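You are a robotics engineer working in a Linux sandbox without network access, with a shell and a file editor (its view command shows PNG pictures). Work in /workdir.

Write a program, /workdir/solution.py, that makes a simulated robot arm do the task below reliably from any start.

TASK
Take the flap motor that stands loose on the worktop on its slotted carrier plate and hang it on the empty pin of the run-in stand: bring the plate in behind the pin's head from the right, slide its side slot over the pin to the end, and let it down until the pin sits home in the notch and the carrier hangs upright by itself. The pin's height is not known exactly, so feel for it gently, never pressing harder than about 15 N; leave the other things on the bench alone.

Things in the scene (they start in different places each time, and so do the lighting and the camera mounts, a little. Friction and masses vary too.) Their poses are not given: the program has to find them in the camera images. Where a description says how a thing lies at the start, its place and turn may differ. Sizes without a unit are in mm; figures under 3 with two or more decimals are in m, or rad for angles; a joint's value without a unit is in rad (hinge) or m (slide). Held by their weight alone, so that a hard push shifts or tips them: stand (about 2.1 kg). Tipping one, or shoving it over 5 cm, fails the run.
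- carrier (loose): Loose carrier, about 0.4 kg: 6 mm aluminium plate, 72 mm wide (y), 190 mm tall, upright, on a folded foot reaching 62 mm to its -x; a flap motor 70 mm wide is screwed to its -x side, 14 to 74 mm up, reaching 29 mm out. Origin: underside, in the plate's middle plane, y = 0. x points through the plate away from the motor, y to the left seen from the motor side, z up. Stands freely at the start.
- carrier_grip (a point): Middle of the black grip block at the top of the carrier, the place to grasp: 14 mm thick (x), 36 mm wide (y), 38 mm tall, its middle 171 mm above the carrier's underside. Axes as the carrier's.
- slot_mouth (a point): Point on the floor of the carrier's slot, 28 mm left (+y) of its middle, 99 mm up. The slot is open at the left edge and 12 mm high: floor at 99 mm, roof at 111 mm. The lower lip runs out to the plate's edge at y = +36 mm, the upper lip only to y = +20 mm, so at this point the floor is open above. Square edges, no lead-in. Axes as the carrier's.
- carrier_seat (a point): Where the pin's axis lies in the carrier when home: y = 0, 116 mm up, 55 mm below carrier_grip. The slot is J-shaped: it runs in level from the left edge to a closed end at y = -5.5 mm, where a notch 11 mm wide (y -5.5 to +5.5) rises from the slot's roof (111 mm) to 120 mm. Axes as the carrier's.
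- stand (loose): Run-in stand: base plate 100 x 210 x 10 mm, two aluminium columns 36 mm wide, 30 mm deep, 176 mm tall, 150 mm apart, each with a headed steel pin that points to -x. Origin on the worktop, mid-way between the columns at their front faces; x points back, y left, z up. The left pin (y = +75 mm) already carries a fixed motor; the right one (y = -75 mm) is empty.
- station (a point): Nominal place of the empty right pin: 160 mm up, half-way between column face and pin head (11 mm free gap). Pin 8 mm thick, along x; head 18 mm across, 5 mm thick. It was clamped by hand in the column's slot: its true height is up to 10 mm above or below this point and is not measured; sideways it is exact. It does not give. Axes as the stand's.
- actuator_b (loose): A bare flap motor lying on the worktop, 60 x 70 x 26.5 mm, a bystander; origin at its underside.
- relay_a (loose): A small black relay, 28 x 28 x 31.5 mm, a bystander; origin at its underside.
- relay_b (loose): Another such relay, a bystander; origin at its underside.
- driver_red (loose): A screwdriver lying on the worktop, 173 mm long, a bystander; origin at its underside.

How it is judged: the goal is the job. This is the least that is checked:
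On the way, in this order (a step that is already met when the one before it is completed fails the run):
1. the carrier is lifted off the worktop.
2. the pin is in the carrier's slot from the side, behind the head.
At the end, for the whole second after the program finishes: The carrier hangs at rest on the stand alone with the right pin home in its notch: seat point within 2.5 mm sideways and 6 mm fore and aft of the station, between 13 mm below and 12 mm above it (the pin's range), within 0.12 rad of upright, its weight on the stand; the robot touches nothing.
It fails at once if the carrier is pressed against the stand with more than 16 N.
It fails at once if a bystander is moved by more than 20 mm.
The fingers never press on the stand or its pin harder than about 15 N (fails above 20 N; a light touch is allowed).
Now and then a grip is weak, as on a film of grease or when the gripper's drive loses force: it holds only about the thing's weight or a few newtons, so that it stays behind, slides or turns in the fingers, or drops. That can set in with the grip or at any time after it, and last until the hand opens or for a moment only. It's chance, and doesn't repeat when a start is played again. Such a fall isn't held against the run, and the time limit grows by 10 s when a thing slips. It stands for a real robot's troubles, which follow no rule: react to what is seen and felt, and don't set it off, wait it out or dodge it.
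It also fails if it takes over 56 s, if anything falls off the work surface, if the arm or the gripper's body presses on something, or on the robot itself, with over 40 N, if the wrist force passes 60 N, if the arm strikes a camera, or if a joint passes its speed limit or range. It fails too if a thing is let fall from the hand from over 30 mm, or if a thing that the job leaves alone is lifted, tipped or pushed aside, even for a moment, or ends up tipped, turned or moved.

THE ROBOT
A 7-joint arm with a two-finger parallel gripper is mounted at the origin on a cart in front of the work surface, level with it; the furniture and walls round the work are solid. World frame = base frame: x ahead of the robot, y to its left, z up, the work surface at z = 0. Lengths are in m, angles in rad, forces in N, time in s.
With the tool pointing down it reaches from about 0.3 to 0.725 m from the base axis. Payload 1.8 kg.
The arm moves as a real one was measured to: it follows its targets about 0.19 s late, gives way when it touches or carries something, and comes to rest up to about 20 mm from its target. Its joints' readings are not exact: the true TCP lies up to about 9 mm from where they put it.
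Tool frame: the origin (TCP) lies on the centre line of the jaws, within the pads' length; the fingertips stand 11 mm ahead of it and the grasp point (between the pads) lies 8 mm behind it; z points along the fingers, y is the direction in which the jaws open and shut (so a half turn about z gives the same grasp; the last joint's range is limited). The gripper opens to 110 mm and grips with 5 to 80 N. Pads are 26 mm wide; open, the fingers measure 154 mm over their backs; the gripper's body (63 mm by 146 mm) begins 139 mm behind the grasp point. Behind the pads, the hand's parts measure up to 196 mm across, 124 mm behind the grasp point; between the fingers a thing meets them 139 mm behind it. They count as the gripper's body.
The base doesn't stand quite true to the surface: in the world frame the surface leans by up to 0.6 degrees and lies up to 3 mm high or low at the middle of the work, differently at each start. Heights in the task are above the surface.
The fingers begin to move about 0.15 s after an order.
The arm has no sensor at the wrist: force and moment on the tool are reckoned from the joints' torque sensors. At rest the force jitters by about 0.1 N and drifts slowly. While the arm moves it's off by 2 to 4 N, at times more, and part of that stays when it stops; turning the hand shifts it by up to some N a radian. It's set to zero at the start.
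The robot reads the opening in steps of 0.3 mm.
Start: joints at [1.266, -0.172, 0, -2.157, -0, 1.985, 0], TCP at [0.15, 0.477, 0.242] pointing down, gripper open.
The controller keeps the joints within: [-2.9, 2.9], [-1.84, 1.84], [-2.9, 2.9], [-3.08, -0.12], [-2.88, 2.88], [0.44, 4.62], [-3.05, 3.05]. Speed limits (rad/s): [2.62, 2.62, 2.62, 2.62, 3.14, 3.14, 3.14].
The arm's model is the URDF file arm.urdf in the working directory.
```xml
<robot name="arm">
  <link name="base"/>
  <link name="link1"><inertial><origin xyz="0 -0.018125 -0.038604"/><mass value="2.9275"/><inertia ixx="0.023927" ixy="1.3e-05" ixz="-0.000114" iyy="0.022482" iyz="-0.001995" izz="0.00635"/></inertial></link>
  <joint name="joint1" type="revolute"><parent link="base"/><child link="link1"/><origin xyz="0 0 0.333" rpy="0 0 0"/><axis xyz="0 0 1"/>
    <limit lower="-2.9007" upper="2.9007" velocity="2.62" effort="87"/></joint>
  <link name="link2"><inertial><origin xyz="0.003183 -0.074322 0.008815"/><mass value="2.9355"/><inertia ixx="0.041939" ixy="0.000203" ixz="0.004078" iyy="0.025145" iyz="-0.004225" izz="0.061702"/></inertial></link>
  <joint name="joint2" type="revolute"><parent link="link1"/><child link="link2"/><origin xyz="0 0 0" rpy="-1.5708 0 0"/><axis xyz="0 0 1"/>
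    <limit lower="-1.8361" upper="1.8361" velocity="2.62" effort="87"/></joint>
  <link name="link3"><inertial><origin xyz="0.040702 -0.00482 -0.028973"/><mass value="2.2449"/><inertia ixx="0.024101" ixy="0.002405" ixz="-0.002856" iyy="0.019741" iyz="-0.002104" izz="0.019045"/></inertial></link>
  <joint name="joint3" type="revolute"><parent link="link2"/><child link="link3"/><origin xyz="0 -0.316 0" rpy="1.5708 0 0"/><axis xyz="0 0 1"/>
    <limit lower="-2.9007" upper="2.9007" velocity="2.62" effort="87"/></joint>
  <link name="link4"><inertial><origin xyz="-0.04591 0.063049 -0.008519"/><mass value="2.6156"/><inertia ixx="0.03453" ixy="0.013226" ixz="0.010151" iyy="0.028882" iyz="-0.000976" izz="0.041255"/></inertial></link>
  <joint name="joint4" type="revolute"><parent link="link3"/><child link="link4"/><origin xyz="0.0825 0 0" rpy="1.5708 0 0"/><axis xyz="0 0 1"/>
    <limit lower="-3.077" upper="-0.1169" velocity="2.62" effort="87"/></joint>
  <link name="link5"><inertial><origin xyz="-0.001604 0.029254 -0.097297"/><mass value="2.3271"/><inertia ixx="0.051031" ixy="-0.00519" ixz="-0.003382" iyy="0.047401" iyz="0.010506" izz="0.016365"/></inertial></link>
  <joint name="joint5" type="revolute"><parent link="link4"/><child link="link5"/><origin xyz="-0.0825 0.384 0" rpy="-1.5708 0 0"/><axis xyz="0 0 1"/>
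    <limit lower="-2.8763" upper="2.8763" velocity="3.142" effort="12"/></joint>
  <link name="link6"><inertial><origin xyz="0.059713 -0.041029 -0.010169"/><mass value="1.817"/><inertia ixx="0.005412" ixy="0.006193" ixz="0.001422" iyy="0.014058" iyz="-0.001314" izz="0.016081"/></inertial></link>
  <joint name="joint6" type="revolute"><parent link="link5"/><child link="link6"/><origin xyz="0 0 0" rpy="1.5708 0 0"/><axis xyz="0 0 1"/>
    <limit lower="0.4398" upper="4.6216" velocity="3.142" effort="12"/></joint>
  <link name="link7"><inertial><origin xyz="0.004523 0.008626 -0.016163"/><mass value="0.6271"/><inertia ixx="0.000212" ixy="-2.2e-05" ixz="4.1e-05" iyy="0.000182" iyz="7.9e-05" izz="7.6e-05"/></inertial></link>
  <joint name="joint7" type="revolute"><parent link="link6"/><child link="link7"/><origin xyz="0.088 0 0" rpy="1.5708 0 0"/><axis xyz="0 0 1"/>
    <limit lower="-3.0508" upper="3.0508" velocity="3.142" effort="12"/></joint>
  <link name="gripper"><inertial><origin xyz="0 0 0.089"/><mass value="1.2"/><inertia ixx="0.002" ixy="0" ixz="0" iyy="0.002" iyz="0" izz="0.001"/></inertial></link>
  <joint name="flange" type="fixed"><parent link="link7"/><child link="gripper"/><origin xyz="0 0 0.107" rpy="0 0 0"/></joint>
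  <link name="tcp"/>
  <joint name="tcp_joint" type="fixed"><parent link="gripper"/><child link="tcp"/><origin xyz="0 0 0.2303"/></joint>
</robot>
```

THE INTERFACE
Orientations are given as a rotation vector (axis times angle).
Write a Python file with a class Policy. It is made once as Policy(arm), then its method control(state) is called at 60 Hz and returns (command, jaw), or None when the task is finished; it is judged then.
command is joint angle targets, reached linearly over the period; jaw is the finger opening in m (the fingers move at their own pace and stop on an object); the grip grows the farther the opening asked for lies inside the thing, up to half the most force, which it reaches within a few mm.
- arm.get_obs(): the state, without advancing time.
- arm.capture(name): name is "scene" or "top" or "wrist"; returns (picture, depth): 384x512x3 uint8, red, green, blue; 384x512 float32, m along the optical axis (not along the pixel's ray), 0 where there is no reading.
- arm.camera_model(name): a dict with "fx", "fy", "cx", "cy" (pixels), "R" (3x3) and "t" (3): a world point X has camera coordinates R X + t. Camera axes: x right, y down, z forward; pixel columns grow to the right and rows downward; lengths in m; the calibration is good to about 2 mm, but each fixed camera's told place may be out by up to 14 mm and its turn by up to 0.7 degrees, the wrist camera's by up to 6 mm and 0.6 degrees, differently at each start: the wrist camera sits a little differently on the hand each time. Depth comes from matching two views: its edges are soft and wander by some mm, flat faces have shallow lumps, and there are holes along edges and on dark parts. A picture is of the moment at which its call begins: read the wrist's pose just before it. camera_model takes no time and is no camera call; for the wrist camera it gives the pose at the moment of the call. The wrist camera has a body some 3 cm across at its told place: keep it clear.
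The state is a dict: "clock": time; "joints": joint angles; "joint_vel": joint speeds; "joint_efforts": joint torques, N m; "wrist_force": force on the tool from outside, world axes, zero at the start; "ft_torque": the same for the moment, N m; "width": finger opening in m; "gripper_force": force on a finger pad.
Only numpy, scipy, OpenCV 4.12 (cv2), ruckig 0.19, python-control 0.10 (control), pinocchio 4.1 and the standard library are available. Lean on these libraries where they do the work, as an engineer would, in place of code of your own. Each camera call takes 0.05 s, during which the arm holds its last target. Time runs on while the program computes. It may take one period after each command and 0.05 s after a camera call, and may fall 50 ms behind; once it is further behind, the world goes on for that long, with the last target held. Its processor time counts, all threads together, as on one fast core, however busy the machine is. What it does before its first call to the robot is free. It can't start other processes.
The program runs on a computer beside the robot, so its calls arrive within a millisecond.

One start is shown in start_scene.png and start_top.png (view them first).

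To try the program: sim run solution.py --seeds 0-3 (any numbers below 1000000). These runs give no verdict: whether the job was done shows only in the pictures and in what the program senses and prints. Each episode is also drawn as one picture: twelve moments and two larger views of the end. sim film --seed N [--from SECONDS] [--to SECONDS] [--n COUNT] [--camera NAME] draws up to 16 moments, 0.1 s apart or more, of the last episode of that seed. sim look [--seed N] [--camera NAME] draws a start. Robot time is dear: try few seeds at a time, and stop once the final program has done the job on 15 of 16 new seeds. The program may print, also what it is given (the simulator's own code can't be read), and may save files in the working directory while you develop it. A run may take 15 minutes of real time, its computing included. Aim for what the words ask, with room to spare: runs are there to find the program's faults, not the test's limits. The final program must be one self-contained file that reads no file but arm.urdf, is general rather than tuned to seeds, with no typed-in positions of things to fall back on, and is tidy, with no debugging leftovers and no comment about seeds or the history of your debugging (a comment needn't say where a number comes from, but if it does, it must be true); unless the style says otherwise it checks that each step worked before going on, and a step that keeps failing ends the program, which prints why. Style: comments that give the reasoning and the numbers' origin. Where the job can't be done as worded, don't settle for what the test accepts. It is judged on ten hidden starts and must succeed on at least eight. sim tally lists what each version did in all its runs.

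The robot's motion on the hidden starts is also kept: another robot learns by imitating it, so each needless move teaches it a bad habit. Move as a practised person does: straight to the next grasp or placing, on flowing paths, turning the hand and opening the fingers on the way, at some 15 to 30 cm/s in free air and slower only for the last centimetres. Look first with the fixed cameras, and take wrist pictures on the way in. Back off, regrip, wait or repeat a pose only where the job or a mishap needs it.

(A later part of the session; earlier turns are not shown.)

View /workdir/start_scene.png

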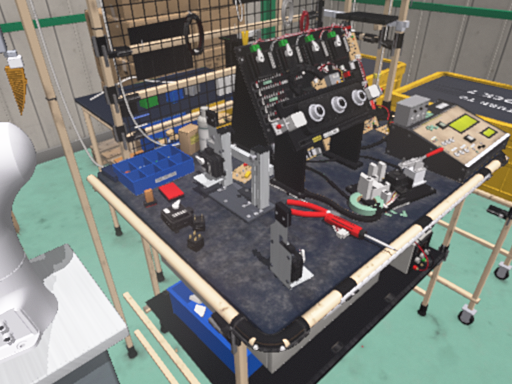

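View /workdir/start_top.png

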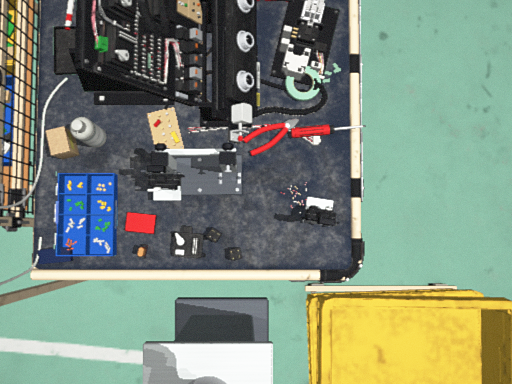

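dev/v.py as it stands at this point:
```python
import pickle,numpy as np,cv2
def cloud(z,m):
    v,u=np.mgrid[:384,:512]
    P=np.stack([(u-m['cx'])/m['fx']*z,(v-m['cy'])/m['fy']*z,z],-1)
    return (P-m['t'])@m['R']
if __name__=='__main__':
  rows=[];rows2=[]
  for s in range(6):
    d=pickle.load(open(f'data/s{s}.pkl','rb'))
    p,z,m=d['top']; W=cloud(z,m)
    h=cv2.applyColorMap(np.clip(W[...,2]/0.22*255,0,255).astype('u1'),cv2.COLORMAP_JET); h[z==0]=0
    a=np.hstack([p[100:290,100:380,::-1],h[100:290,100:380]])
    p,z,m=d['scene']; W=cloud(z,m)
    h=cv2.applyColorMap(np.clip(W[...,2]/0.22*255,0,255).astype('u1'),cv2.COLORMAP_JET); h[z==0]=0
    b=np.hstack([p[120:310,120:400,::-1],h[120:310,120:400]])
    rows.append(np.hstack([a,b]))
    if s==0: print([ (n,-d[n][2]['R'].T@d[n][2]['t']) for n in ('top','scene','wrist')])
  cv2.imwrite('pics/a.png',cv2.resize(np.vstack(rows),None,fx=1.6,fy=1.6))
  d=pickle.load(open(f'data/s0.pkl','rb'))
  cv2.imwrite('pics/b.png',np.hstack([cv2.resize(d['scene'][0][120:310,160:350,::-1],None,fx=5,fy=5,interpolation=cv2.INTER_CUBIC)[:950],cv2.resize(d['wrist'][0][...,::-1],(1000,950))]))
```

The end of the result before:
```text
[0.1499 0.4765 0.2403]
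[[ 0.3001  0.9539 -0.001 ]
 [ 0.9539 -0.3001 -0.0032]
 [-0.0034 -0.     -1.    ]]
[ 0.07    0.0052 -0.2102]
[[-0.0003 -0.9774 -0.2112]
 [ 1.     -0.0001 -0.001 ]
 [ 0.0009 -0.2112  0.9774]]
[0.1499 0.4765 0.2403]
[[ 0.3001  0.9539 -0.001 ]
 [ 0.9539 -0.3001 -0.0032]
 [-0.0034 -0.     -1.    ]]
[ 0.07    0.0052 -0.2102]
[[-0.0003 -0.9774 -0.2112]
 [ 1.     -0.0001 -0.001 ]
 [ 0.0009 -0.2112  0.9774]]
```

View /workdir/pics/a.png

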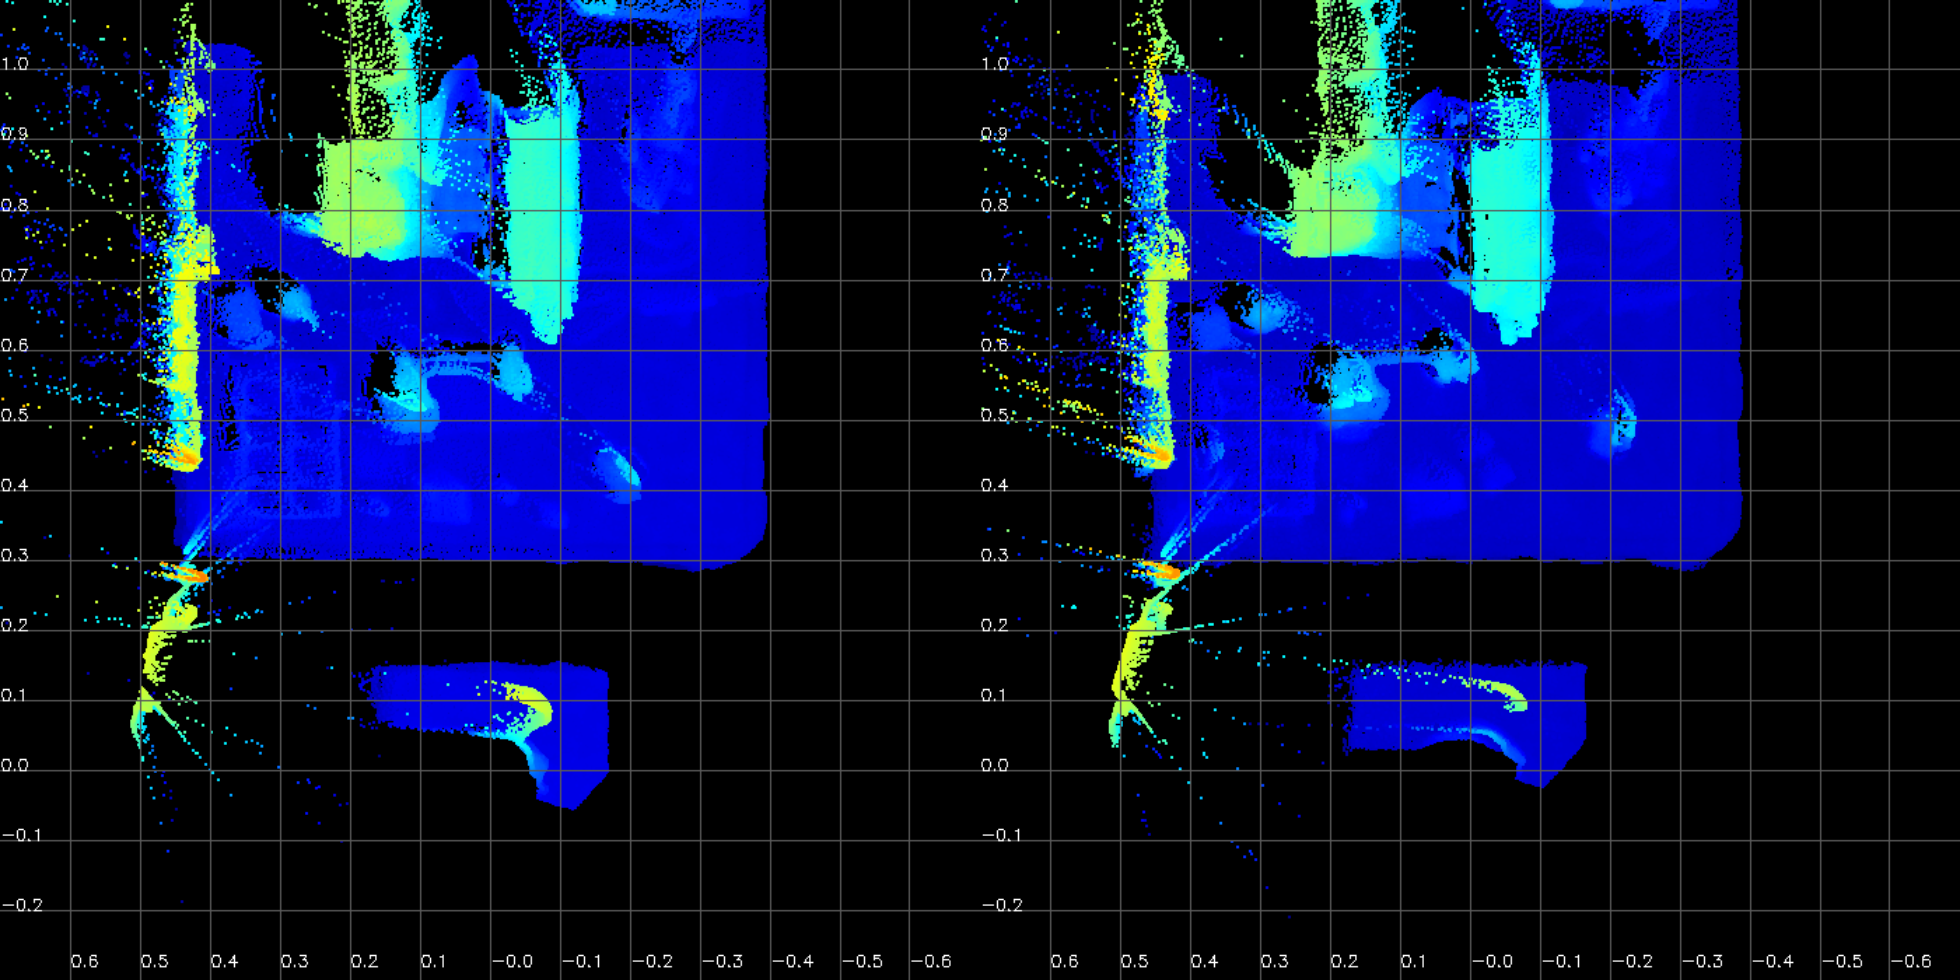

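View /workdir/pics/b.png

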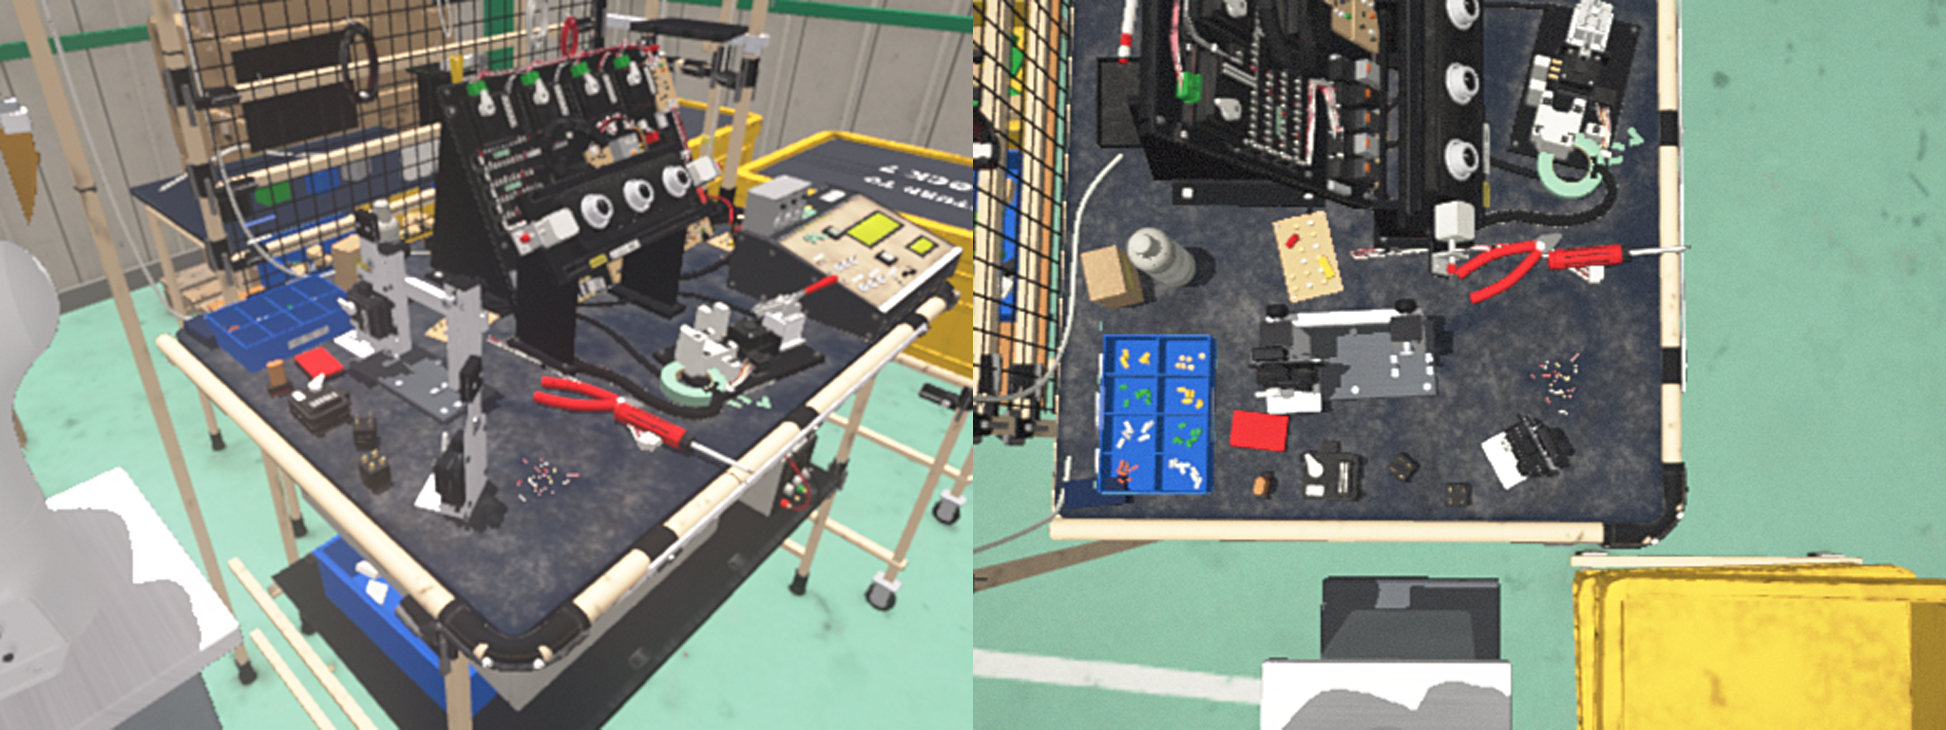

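```bash
cd /workdir; cat > dev/m2.py <<'E'
import pickle,numpy as np,cv2,sys
sys.path.insert(0,'dev')
from v import cloud
np.set_printoptions(precision=3,suppress=True)
for s in (0,1,2,3):
  d=pickle.load(open(f'data/s{s}.pkl','rb'))
  for n in ('scene','wrist'):
    P=cloud(d[n][1],d[n][2])[d[n][1]>0]
    k=(P[:,0]>.255)&(P[:,0]<.34)&(P[:,1]>.36)&(P[:,1]<.48)
    Q=P[k]
    print(s,n,[ (z,np.median(Q[abs(Q[:,2]-z)<.02,:2],0)) for z in (-.4,-.2,.1,.2,.3,.4,.5,.55) if (abs(Q[:,2]-z)<.02).sum()>10])
  P=cloud(d['top'][1],d['top'][2])[d['top'][1]>0]
  k=(P[:,1]>-.15)&(P[:,1]<0.0)&(P[:,2]>.2)
  print([(x,np.percentile(P[k&(abs(P[:,0]-x)<.005),2],95).round(3)) for x in (.6,.61,.62,.63,.65,.68,.7,.75) if (k&(abs(P[:,0]-x)<.005)).sum()>3])
  k=(P[:,0]>.35)&(P[:,0]<.7)&(P[:,1]>-.35)&(P[:,1]<.3)&(abs(P[:,2])<.03); print('table',np.median(P[k,2]))
E
python3 dev/m2.py; sim look --seed 0 --camera wrist; sim look --seed 0 --camera foo; python3 -c "import matplotlib; print(matplotlib.__version__)"; pip list 2>/dev/null
```

```text
0 scene [(-0.4, array([0.27 , 0.431])), (-0.2, array([0.274, 0.43 ])), (0.1, array([0.272, 0.424])), (0.2, array([0.273, 0.422])), (0.3, array([0.277, 0.417])), (0.4, array([0.277, 0.417])), (0.5, array([0.276, 0.413]))]
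0 wrist [(-0.4, array([0.279, 0.448])), (-0.2, array([0.277, 0.446])), (0.1, array([0.277, 0.439])), (0.2, array([0.276, 0.439])), (0.3, array([0.271, 0.436]))]
[(0.63, np.float64(0.228)), (0.65, np.float64(0.233)), (0.68, np.float64(0.254)), (0.7, np.float64(0.267)), (0.75, np.float64(0.265))]
table 0.0011918184173396761
1 scene [(-0.4, array([0.274, 0.434])), (-0.2, array([0.278, 0.435])), (0.1, array([0.276, 0.429])), (0.2, array([0.276, 0.427])), (0.3, array([0.279, 0.426])), (0.4, array([0.279, 0.425])), (0.5, array([0.282, 0.423]))]
1 wrist [(-0.4, array([0.276, 0.45 ])), (-0.2, array([0.272, 0.447])), (0.1, array([0.274, 0.443])), (0.2, array([0.274, 0.441])), (0.3, array([0.269, 0.44 ]))]
[(0.61, np.float64(0.226)), (0.62, np.float64(0.227)), (0.63, np.float64(0.226)), (0.65, np.float64(0.24)), (0.68, np.float64(0.259)), (0.7, np.float64(0.255)), (0.75, np.float64(0.257))]
table -0.004670292719335101
2 scene [(-0.4, array([0.271, 0.449])), (-0.2, array([0.269, 0.441])), (0.1, array([0.268, 0.436])), (0.2, array([0.261, 0.433])), (0.3, array([0.264, 0.43 ])), (0.4, array([0.264, 0.433])), (0.5, array([0.267, 0.43 ]))]
2 wrist [(-0.4, array([0.29 , 0.446])), (-0.2, array([0.283, 0.444])), (0.1, array([0.278, 0.438])), (0.2, array([0.276, 0.436])), (0.3, array([0.27 , 0.435]))]
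[(0.63, np.float64(0.243)), (0.65, np.float64(0.241)), (0.68, np.float64(0.273)), (0.7, np.float64(0.279)), (0.75, np.float64(0.28))]
table 0.014956886897929775
3 scene [(-0.4, array([0.275, 0.432])), (-0.2, array([0.271, 0.434])), (0.1, array([0.268, 0.432])), (0.2, array([0.266, 0.429])), (0.3, array([0.264, 0.431])), (0.4, array([0.264, 0.428]))]
3 wrist [(-0.4, array([0.285, 0.449])), (-0.2, array([0.279, 0.448])), (0.1, array([0.276, 0.444])), (0.2, array([0.273, 0.442])), (0.3, array([0.268, 0.442]))]
[(0.62, np.float64(0.229)), (0.63, np.float64(0.237)), (0.65, np.float64(0.25)), (0.68, np.float64(0.272)), (0.7, np.float64(0.275)), (0.75, np.float64(0.272))]
table 0.007459397489783314
picture: /workdir/pics/look_1.png
3.11.2
refused: cameras: scene, top, wrist
```

```bash
cd /workdir; cat > dev/ex1.py <<'E'
import numpy as np, pickle, pinocchio as pin
M=pin.buildModelFromUrdf('arm.urdf');D=M.createData();F=M.getFrameId('tcp')
def fk(q):
    pin.framesForwardKinematics(M,D,q);T=D.oMf[F];return T.translation.copy(),T.rotation.copy()
def down(y):
    c,s=np.cos(y),np.sin(y);return np.array([[c,s,0],[s,-c,0],[0,0,-1.]])
def ik(q,p,R):
    q=q.copy()
    for i in range(3):
        a,B=fk(q);J=pin.computeFrameJacobian(M,D,q,F,pin.LOCAL_WORLD_ALIGNED)
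        e=np.r_[p-a,pin.log3(R@B.T)];Jp=J.T@np.linalg.inv(J@J.T+1e-6*np.eye(6))
        n=np.zeros(7);n[2]=-0.2*q[2]
        q+=Jp@(e-J@n)+n
    return q
class Policy:
    def __init__(s,arm): s.arm=arm;s.g=s.run();s.log=[];s.pics=[]
    def control(s,st):
        s.st=st
        try: next(s.g)
        except StopIteration:
            pickle.dump((s.log,s.pics),open('data/ex1.pkl','wb'));return None
        s.log.append((st,s.q.copy()));return s.q,s.jaw
    def go(s,pts,yaw,T,late=0):
        P=np.array([s.p]+pts,float);y0=s.yaw;n=int(T*60)
        for i in range(1,n+1):
            u=i/n;u=u**3*(10-15*u+6*u*u) if T<4.5 else u
            Q=P
            while len(Q)>1:Q=Q[:-1]*(1-u)+Q[1:]*u
            w=np.clip((u-late)/(1-late),0,1); w=w*w*(3-2*w) if late else w
            s.p=Q[0];s.yaw=y0+(yaw-y0)*w;s.q=ik(s.q,s.p,down(s.yaw));yield
    def wait(s,T):
        for i in range(int(T*60)):yield
    def pic(s):
        m=s.arm.camera_model('wrist');st=s.arm.get_obs();p,z=s.arm.capture('wrist');s.pics.append((p,z,m,st))
    def run(s):
        s.q=s.st['joints'].copy();s.p,R=fk(s.q);s.yaw=np.arctan2(R[1,0],R[0,0]);s.jaw=.05
        yield from s.go([[.09,.28,.27],[.25,.12,.3],[.425,-.19,.28]],.52,3.,.3)
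        yield from s.wait(.7);s.pic()
        yield from s.go([[.425,-.19,.22]],.52,.7);yield from s.wait(.6);s.pic()
        yield from s.go([[.425,-.19,.3],[.53,-.13,.26]],1.57,1.5);yield from s.wait(.6);s.pic()
        yield from s.go([[.53,-.08,.225]],1.57,.7);yield from s.wait(.6);s.pic()
        yield from s.go([[.50,-.1,.24]],1.57,.7);yield from s.wait(.6)
        for ax in range(3):
            for d in (.02,-.02):
                p=s.p.copy();p[ax]+=d
                yield from s.go([p],1.57,1.2);yield from s.wait(.4)
        for ax in range(3):
            for d in (.008,-.008):
                s.p[ax]+=d;s.q=ik(s.q,s.p,down(s.yaw));yield from s.wait(.7)
E
sim run dev/ex1.py --seeds 0
cat > dev/p1.py <<'E'
import sys;sys.path.insert(0,'dev')
from ex1 import *
from v import cloud
import cv2,matplotlib;matplotlib.use('Agg');import matplotlib.pyplot as plt
log,pics=pickle.load(open('data/ex1.pkl','rb'))
t=np.array([l[0]['clock'] for l in log]);q=np.array([l[0]['joints'] for l in log]);c=np.array([l[1] for l in log]);f=np.array([l[0]['wrist_force'] for l in log])
p=np.array([fk(x)[0] for x in q]);pc=np.array([fk(x)[0] for x in c])
fig,a=plt.subplots(6,1,figsize=(18,16))
k=t>10
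for i in range(3):a[i].plot(t[k],1e3*p[k,i],t[k],1e3*pc[k,i]);a[i].grid()
a[3].plot(t,1e3*(p-pc));a[3].set_ylim(-20,20);a[4].plot(t,f);a[5].plot(t,q-c);a[5].set_ylim(-.03,.03);a[5].legend(range(1,8))
for x in a:x.grid(True)
plt.tight_layout();plt.savefig('pics/a.png')
cv2.imwrite('pics/b.png',cv2.resize(np.vstack([np.hstack([x[0][...,::-1] for x in pics[i:i+2]]) for i in (0,2)]),None,fx=1.9,fy=1.9,interpolation=cv2.INTER_CUBIC))
hs=[]
for x in pics:
    h=cv2.applyColorMap(np.clip(cloud(x[1],x[2])[...,2]/0.22*255,0,255).astype('u1'),cv2.COLORMAP_JET); h[x[1]==0]=0;hs.append(h)
cv2.imwrite('pics/c.png',np.vstack([np.hstack(hs[:2]),np.hstack(hs[2:])]))
E
python3 dev/p1.py
```

View /workdir/pics/a.png

View /workdir/pics/b.png

View /workdir/pics/c.png

```text
seed 0: ran (25.0 s)
  peaks (forces smoothed over 0.04 s; joint_speed as a share of its limit): {'wrist_N': 1.36, 'joint_speed': 0.64}
seed 0 drawn, picture: /workdir/pics/film_7_0.png
1 run
```

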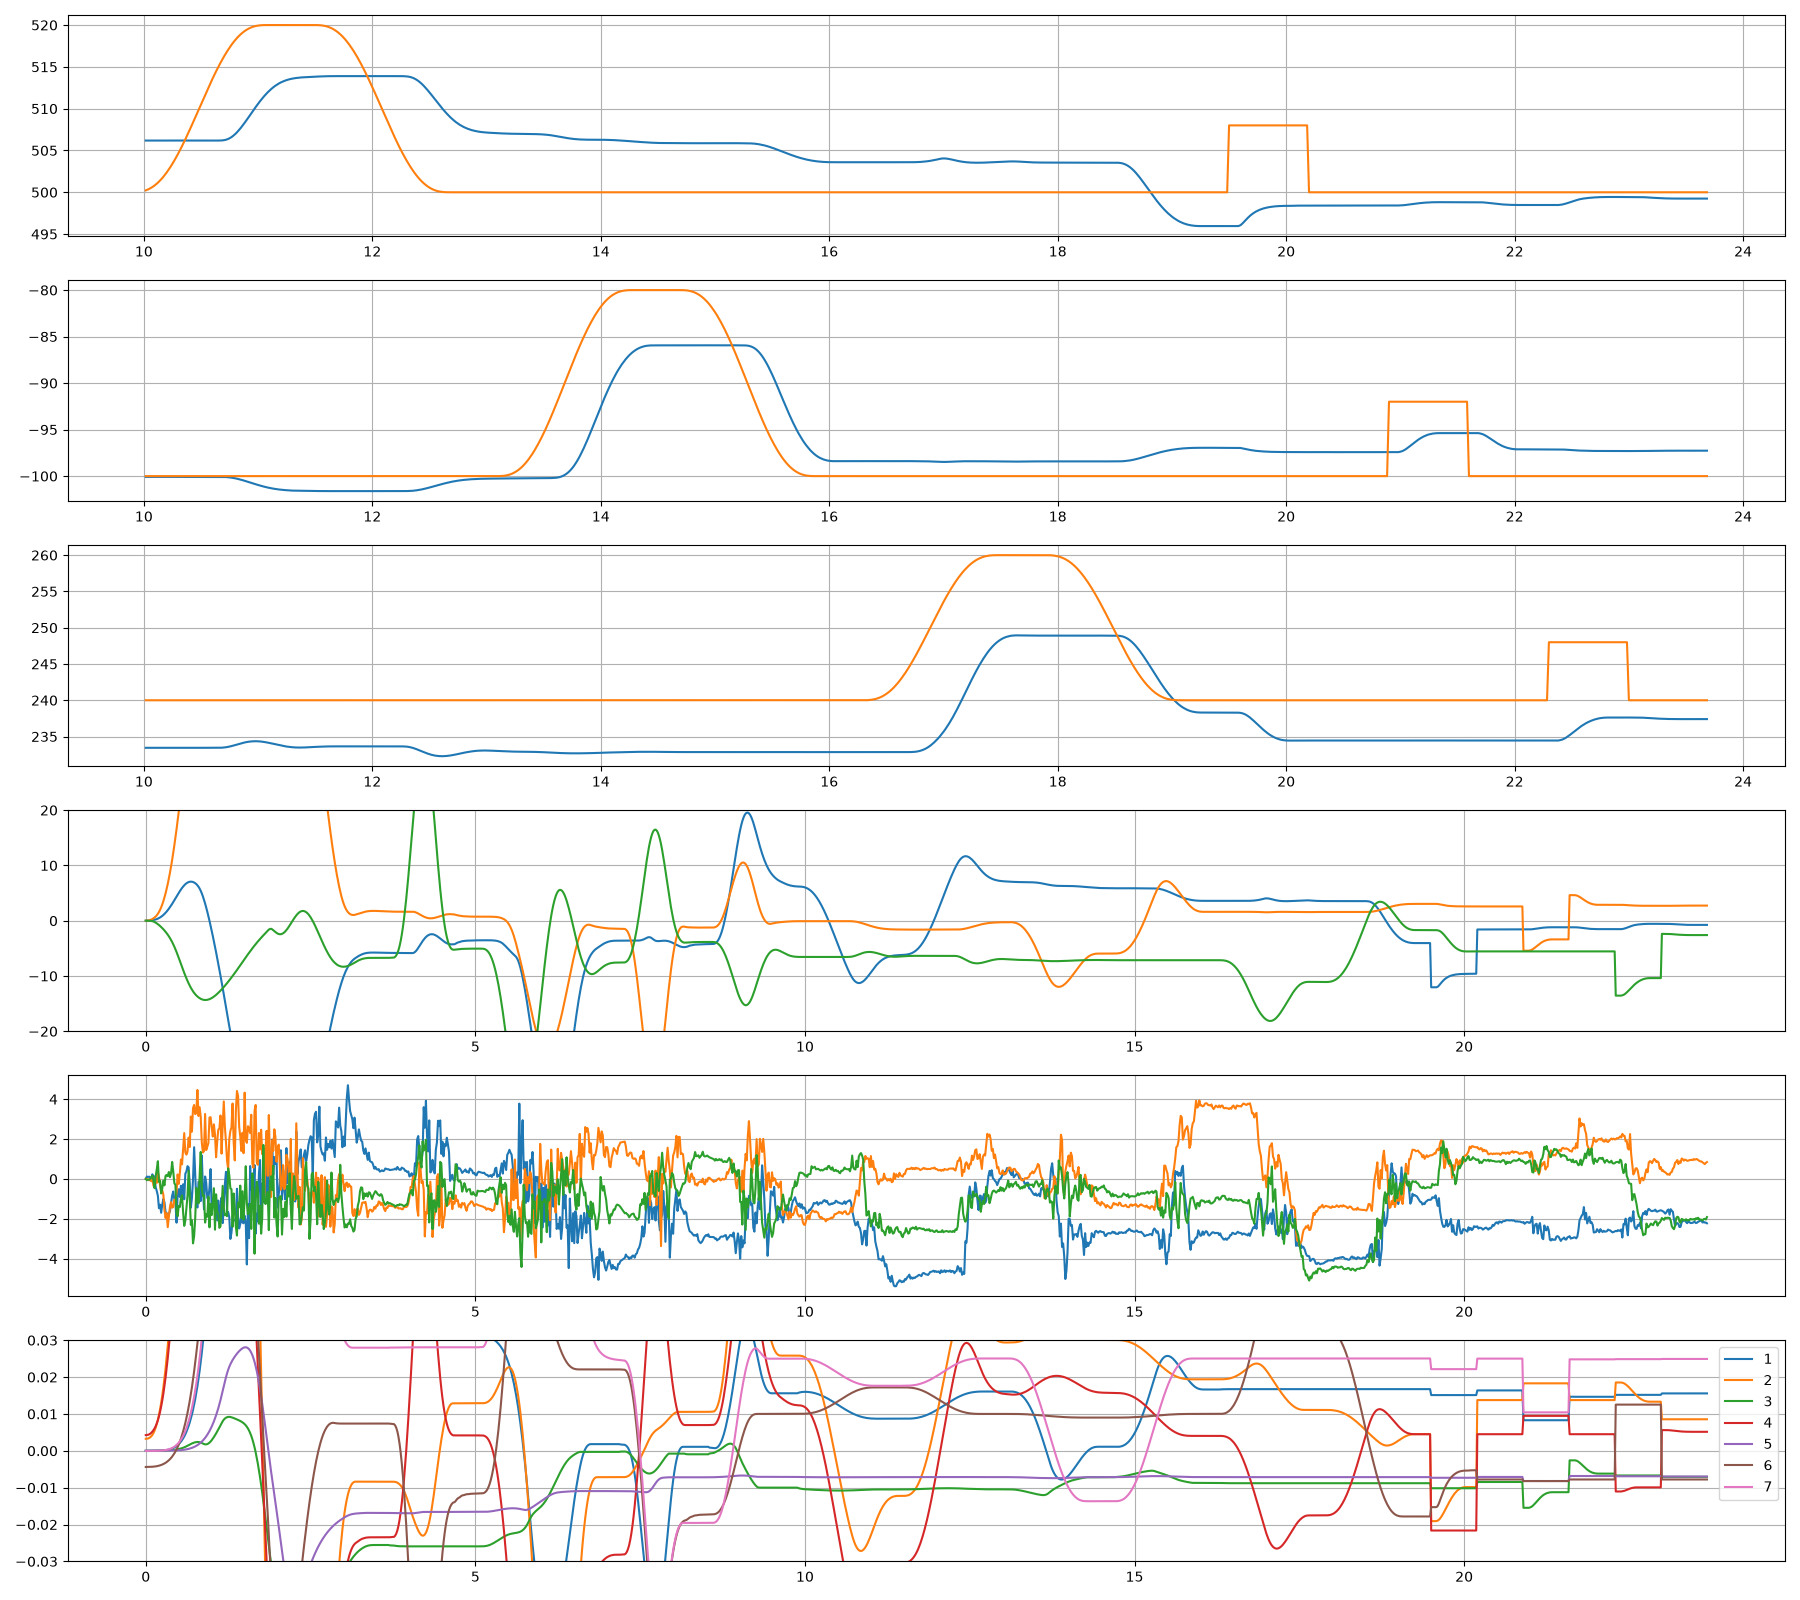

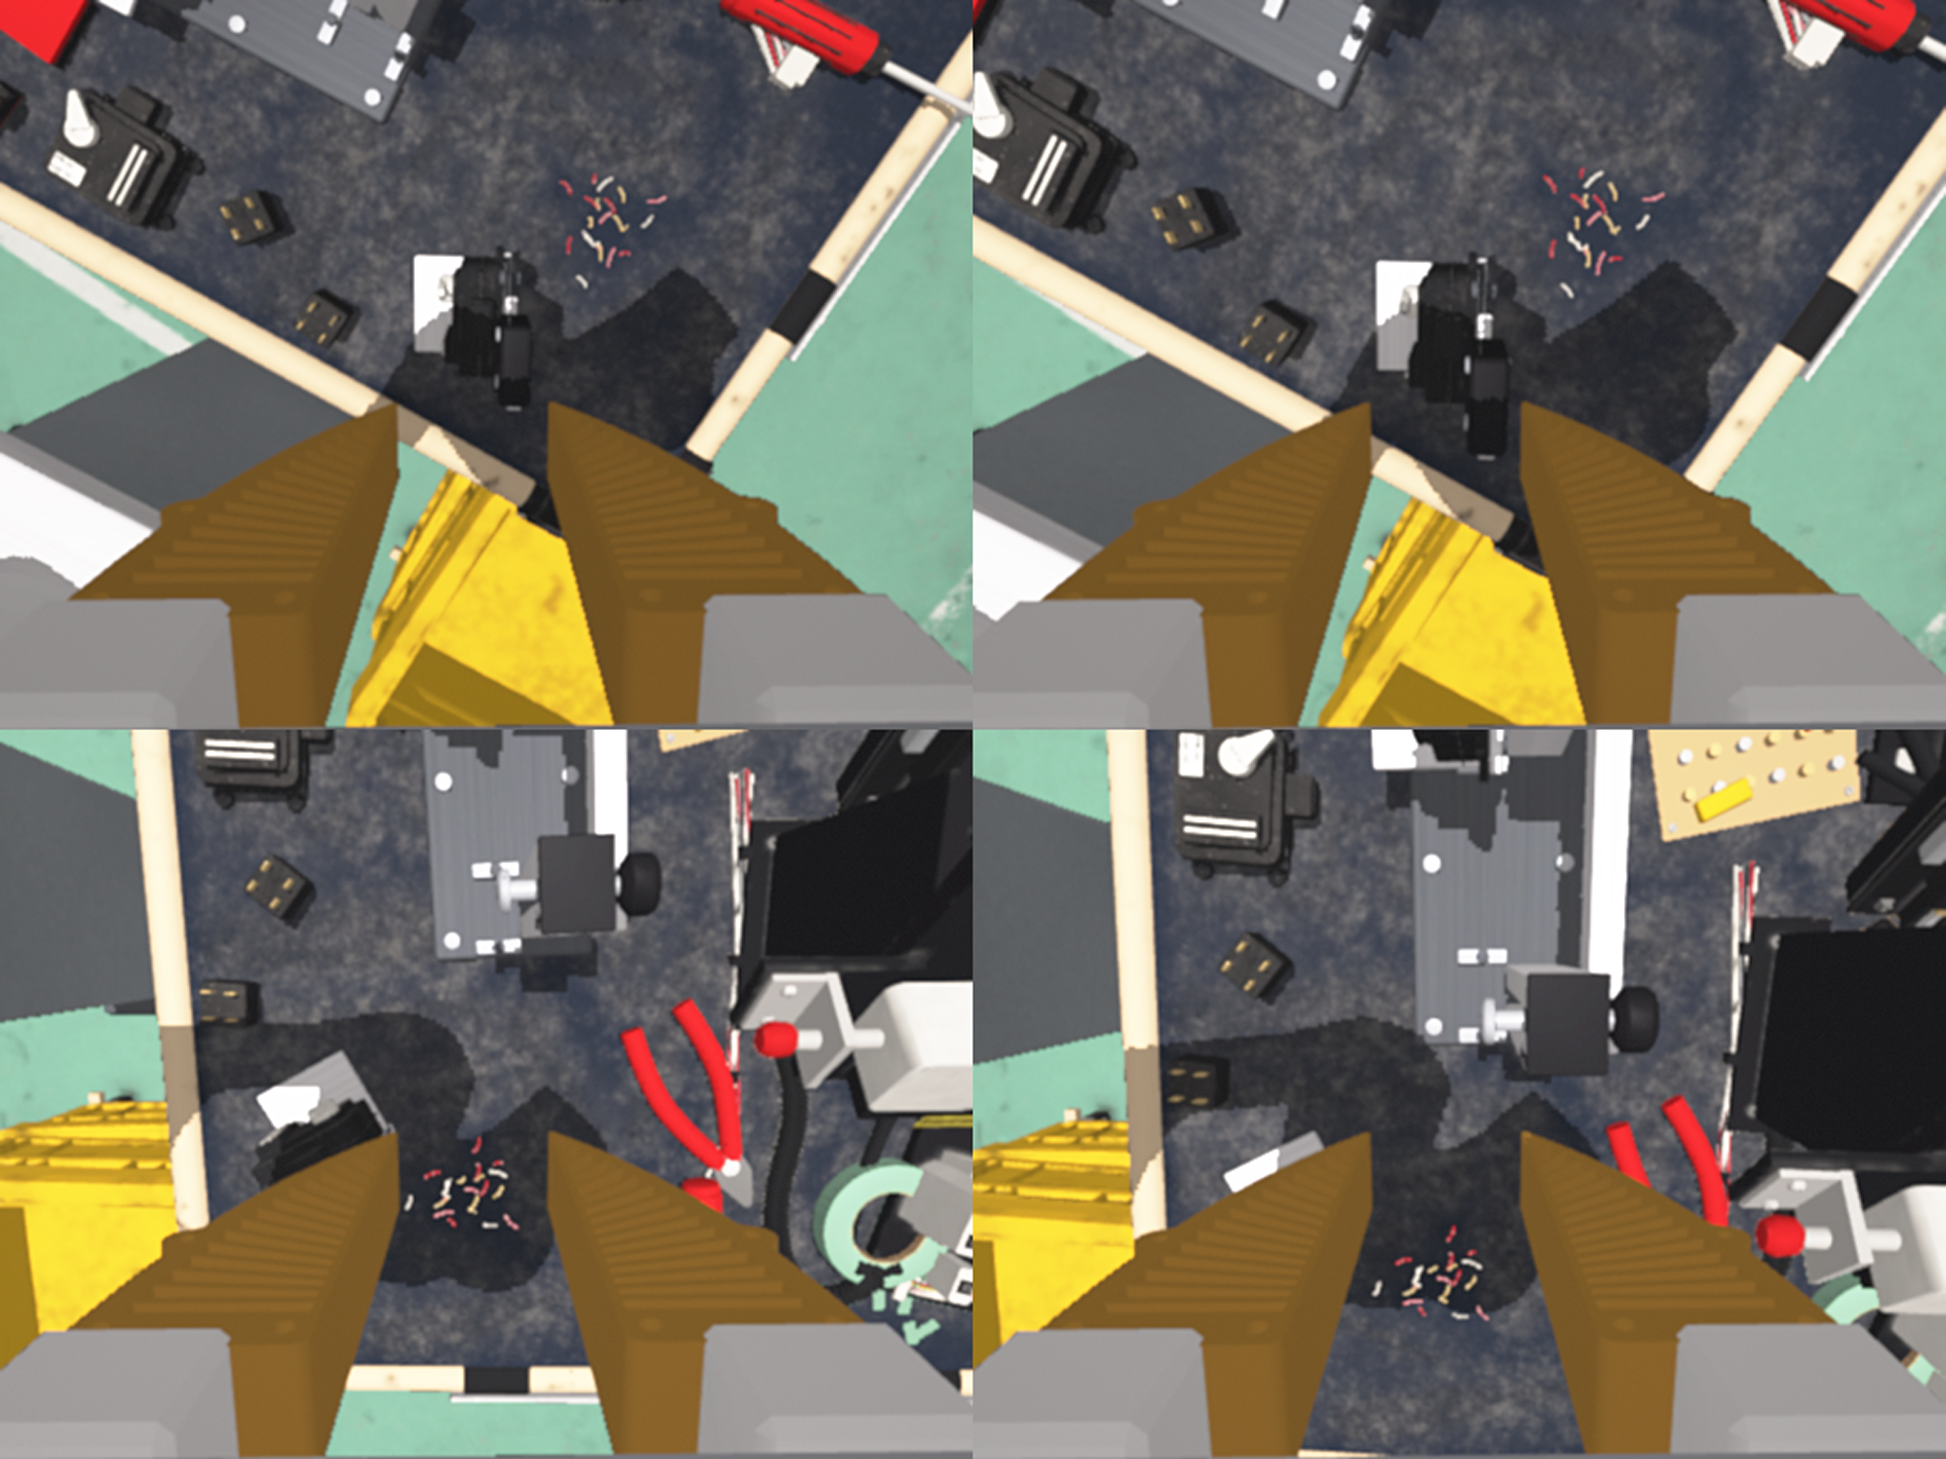

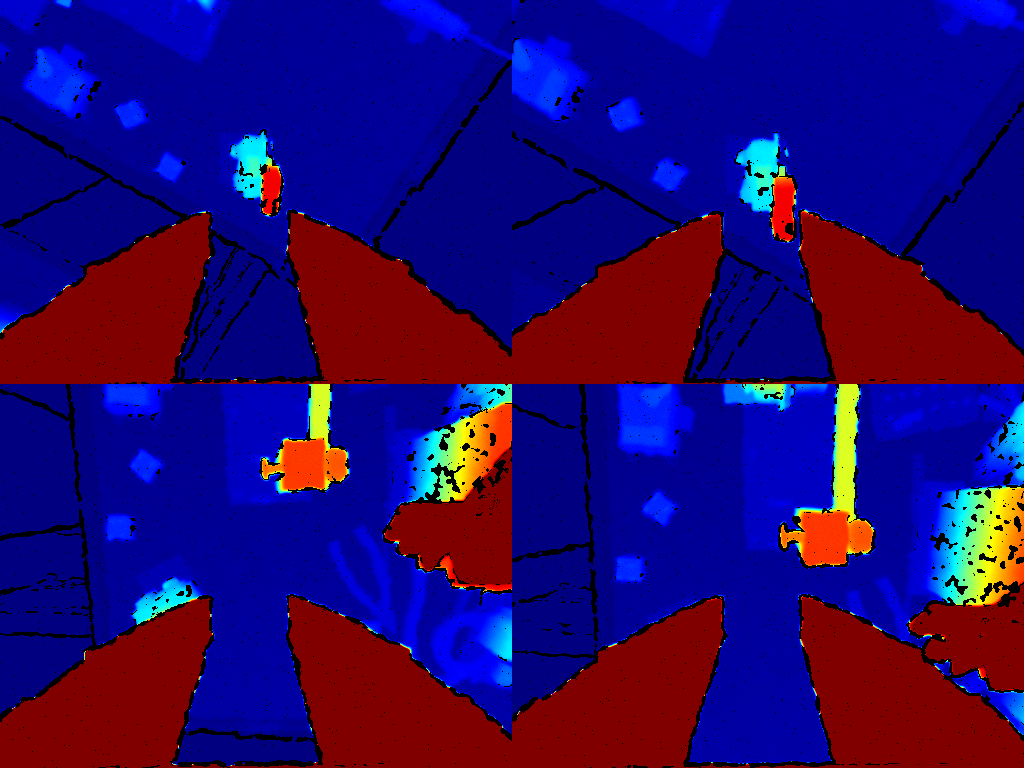

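```bash
cd /workdir; cat > dev/id.py <<'E'
import sys;sys.path.insert(0,'dev')
from ex1 import *
from scipy.signal import savgol_filter as sg
from scipy.optimize import least_squares
import matplotlib;matplotlib.use('Agg');import matplotlib.pyplot as plt
np.set_printoptions(precision=3,suppress=True,linewidth=150)
log,pics=pickle.load(open('data/ex1.pkl','rb'))
t=np.array([l[0]['clock'] for l in log]);q=np.array([l[0]['joints'] for l in log]);c=np.array([l[1] for l in log]);f=np.array([l[0]['wrist_force'] for l in log])
v=np.array([l[0]['joint_vel'] for l in log]);tau=np.array([l[0]['joint_efforts'] for l in log]);mom=np.array([l[0]['ft_torque'] for l in log])
print(np.unique(np.diff(t).round(4)))
tt=np.arange(0,t[-1],1/60);I=lambda x,t0:np.stack([np.interp(tt,t0,x[:,j]) for j in range(x.shape[1])],1)
q=I(q,t);tau=I(tau,t);v0=I(v,t);f=I(f,t);mom=I(mom,t)
v=sg(q,5,2,1,1/60,axis=0);a=sg(q,7,3,2,1/60,axis=0)
g=np.array([pin.rnea(M,D,x,0*x,0*x).copy() for x in q]);dyn=np.array([pin.rnea(M,D,*x).copy() for x in zip(q,v,a)])-g
J=np.array([pin.computeFrameJacobian(M,D,x,F,pin.LOCAL_WORLD_ALIGNED).copy() for x in q])
fig,ax=plt.subplots(7,2,figsize=(20,16))
for j in range(7):
    ax[j,0].plot(tt,(tau-g-dyn)[:,j],tt,-np.einsum('nij,ni->nj',J,np.c_[f,mom])[:,j],tt,np.tanh(v[:,j]/.003)*.3)
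    k=tt>19;ax[j,1].plot(tt[k],q[k,j],tt[k],I(c,t)[k,j])
plt.tight_layout();plt.savefig('pics/a.png')
# regression with joint stiffness + cartesian stiffness
for d in (0,.02,.04,.06,.08,.1):
  e=I(c,t+1/60+d)-q
  def res(x):
    Kq,Dq,Kx,Dx,fr,b,ar=x[:7],x[7:14],x[14:16],x[16:18],x[18:25],x[25:32],x[32:39]
    w=np.einsum('nij,nj->ni',J,e)*np.repeat(Kx,3)-np.einsum('nij,nj->ni',J,v)*np.repeat(Dx,3)
    r=Kq*e-Dq*v+np.einsum('nij,ni->nj',J,w)-dyn-ar*a-b
    mv=abs(v)>.004
    r=np.where(mv,r-fr*np.sign(v),np.sign(r)*np.maximum(abs(r)-fr,0))
    return r.ravel()
  s=least_squares(res,np.r_[[40]*7,[4]*7,400,15,37,2,[.5]*7,[0]*7,[.1]*7],loss='soft_l1',f_scale=.2)
  x=s.x;print(d,s.cost,'\n',x[:7],x[7:14],x[14:18],'\n',x[18:25],x[25:32],x[32:])
E
python3 dev/id.py
```

View /workdir/pics/a.png

```text
[0.017 0.017 0.067]
0 42.992485758154544 
 [ 1.412  9.898 25.784 -9.812 43.142 31.07   2.48 ] [ 0.755  1.725  3.712 -0.992  6.43   4.943  0.48 ] [143.606   3.706  20.779   0.672] 
 [0.327 0.31  0.389 0.185 1.23  0.958 0.133] [ 0.098 -0.542  0.343  0.445 -0.332 -0.113  0.006] [-0.165 -0.659  0.196 -0.067  0.556  0.556  0.059]
0.02 39.08489175425458 
 [  8.721  16.379  29.842 -10.346  54.952  37.713   1.944] [ 2.088  2.929  3.634 -0.675  7.378  5.451  0.346] [172.992   3.95   22.153   0.644] 
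 [0.437 0.424 0.45  0.237 1.423 1.144 0.123] [ 0.042 -0.683  0.396  0.523 -0.323 -0.15   0.008] [-0.082 -0.508  0.178 -0.063  0.521  0.532  0.038]
0.04 36.864261181322135 
 [ 16.994  23.174  33.707 -10.735  62.57   42.41   -0.178] [ 3.264  3.952  3.208 -0.356  7.406  5.508 -0.006] [201.649   3.748  22.805   0.525] 
 [0.548 0.538 0.507 0.289 1.522 1.275 0.069] [-0.025 -0.825  0.448  0.595 -0.291 -0.175  0.013] [-0.055 -0.421  0.128 -0.078  0.412  0.456  0.009]
0.06 38.071923963892225 
 [ 23.381  27.995  36.263 -11.025  63.736  43.123  -1.251] [ 3.816  4.371  2.263 -0.157  6.324  4.907 -0.145] [220.13    3.917  21.686   0.466] 
 [0.611 0.612 0.541 0.322 1.496 1.307 0.049] [-0.07  -0.926  0.493  0.639 -0.247 -0.176  0.014] [-0.113 -0.436  0.043 -0.128  0.246  0.333 -0.002]
0.08 42.830620906528594 
 [ 25.604  29.146  37.157 -10.764  58.539  39.665  -2.128] [ 3.58   4.063  0.851 -0.036  4.537  3.789 -0.223] [219.133   4.333  18.27    0.434] 
 [0.603 0.619 0.543 0.324 1.34  1.232 0.038] [-0.078 -0.935  0.522  0.632 -0.195 -0.156  0.016] [-0.248 -0.542 -0.07  -0.188  0.068  0.202 -0.007]
0.1 50.1940760760547 
 [ 23.668  27.255  36.778 -10.046  51.352  34.25   -2.851] [ 2.819  3.312 -0.781  0.059  2.767  2.602 -0.253] [203.509   4.862  13.608   0.401] 
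 [0.55  0.573 0.535 0.303 1.147 1.096 0.034] [-0.056 -0.866  0.525  0.59  -0.151 -0.127  0.017] [-0.397 -0.68  -0.191 -0.236 -0.075  0.097 -0.01 ]
```

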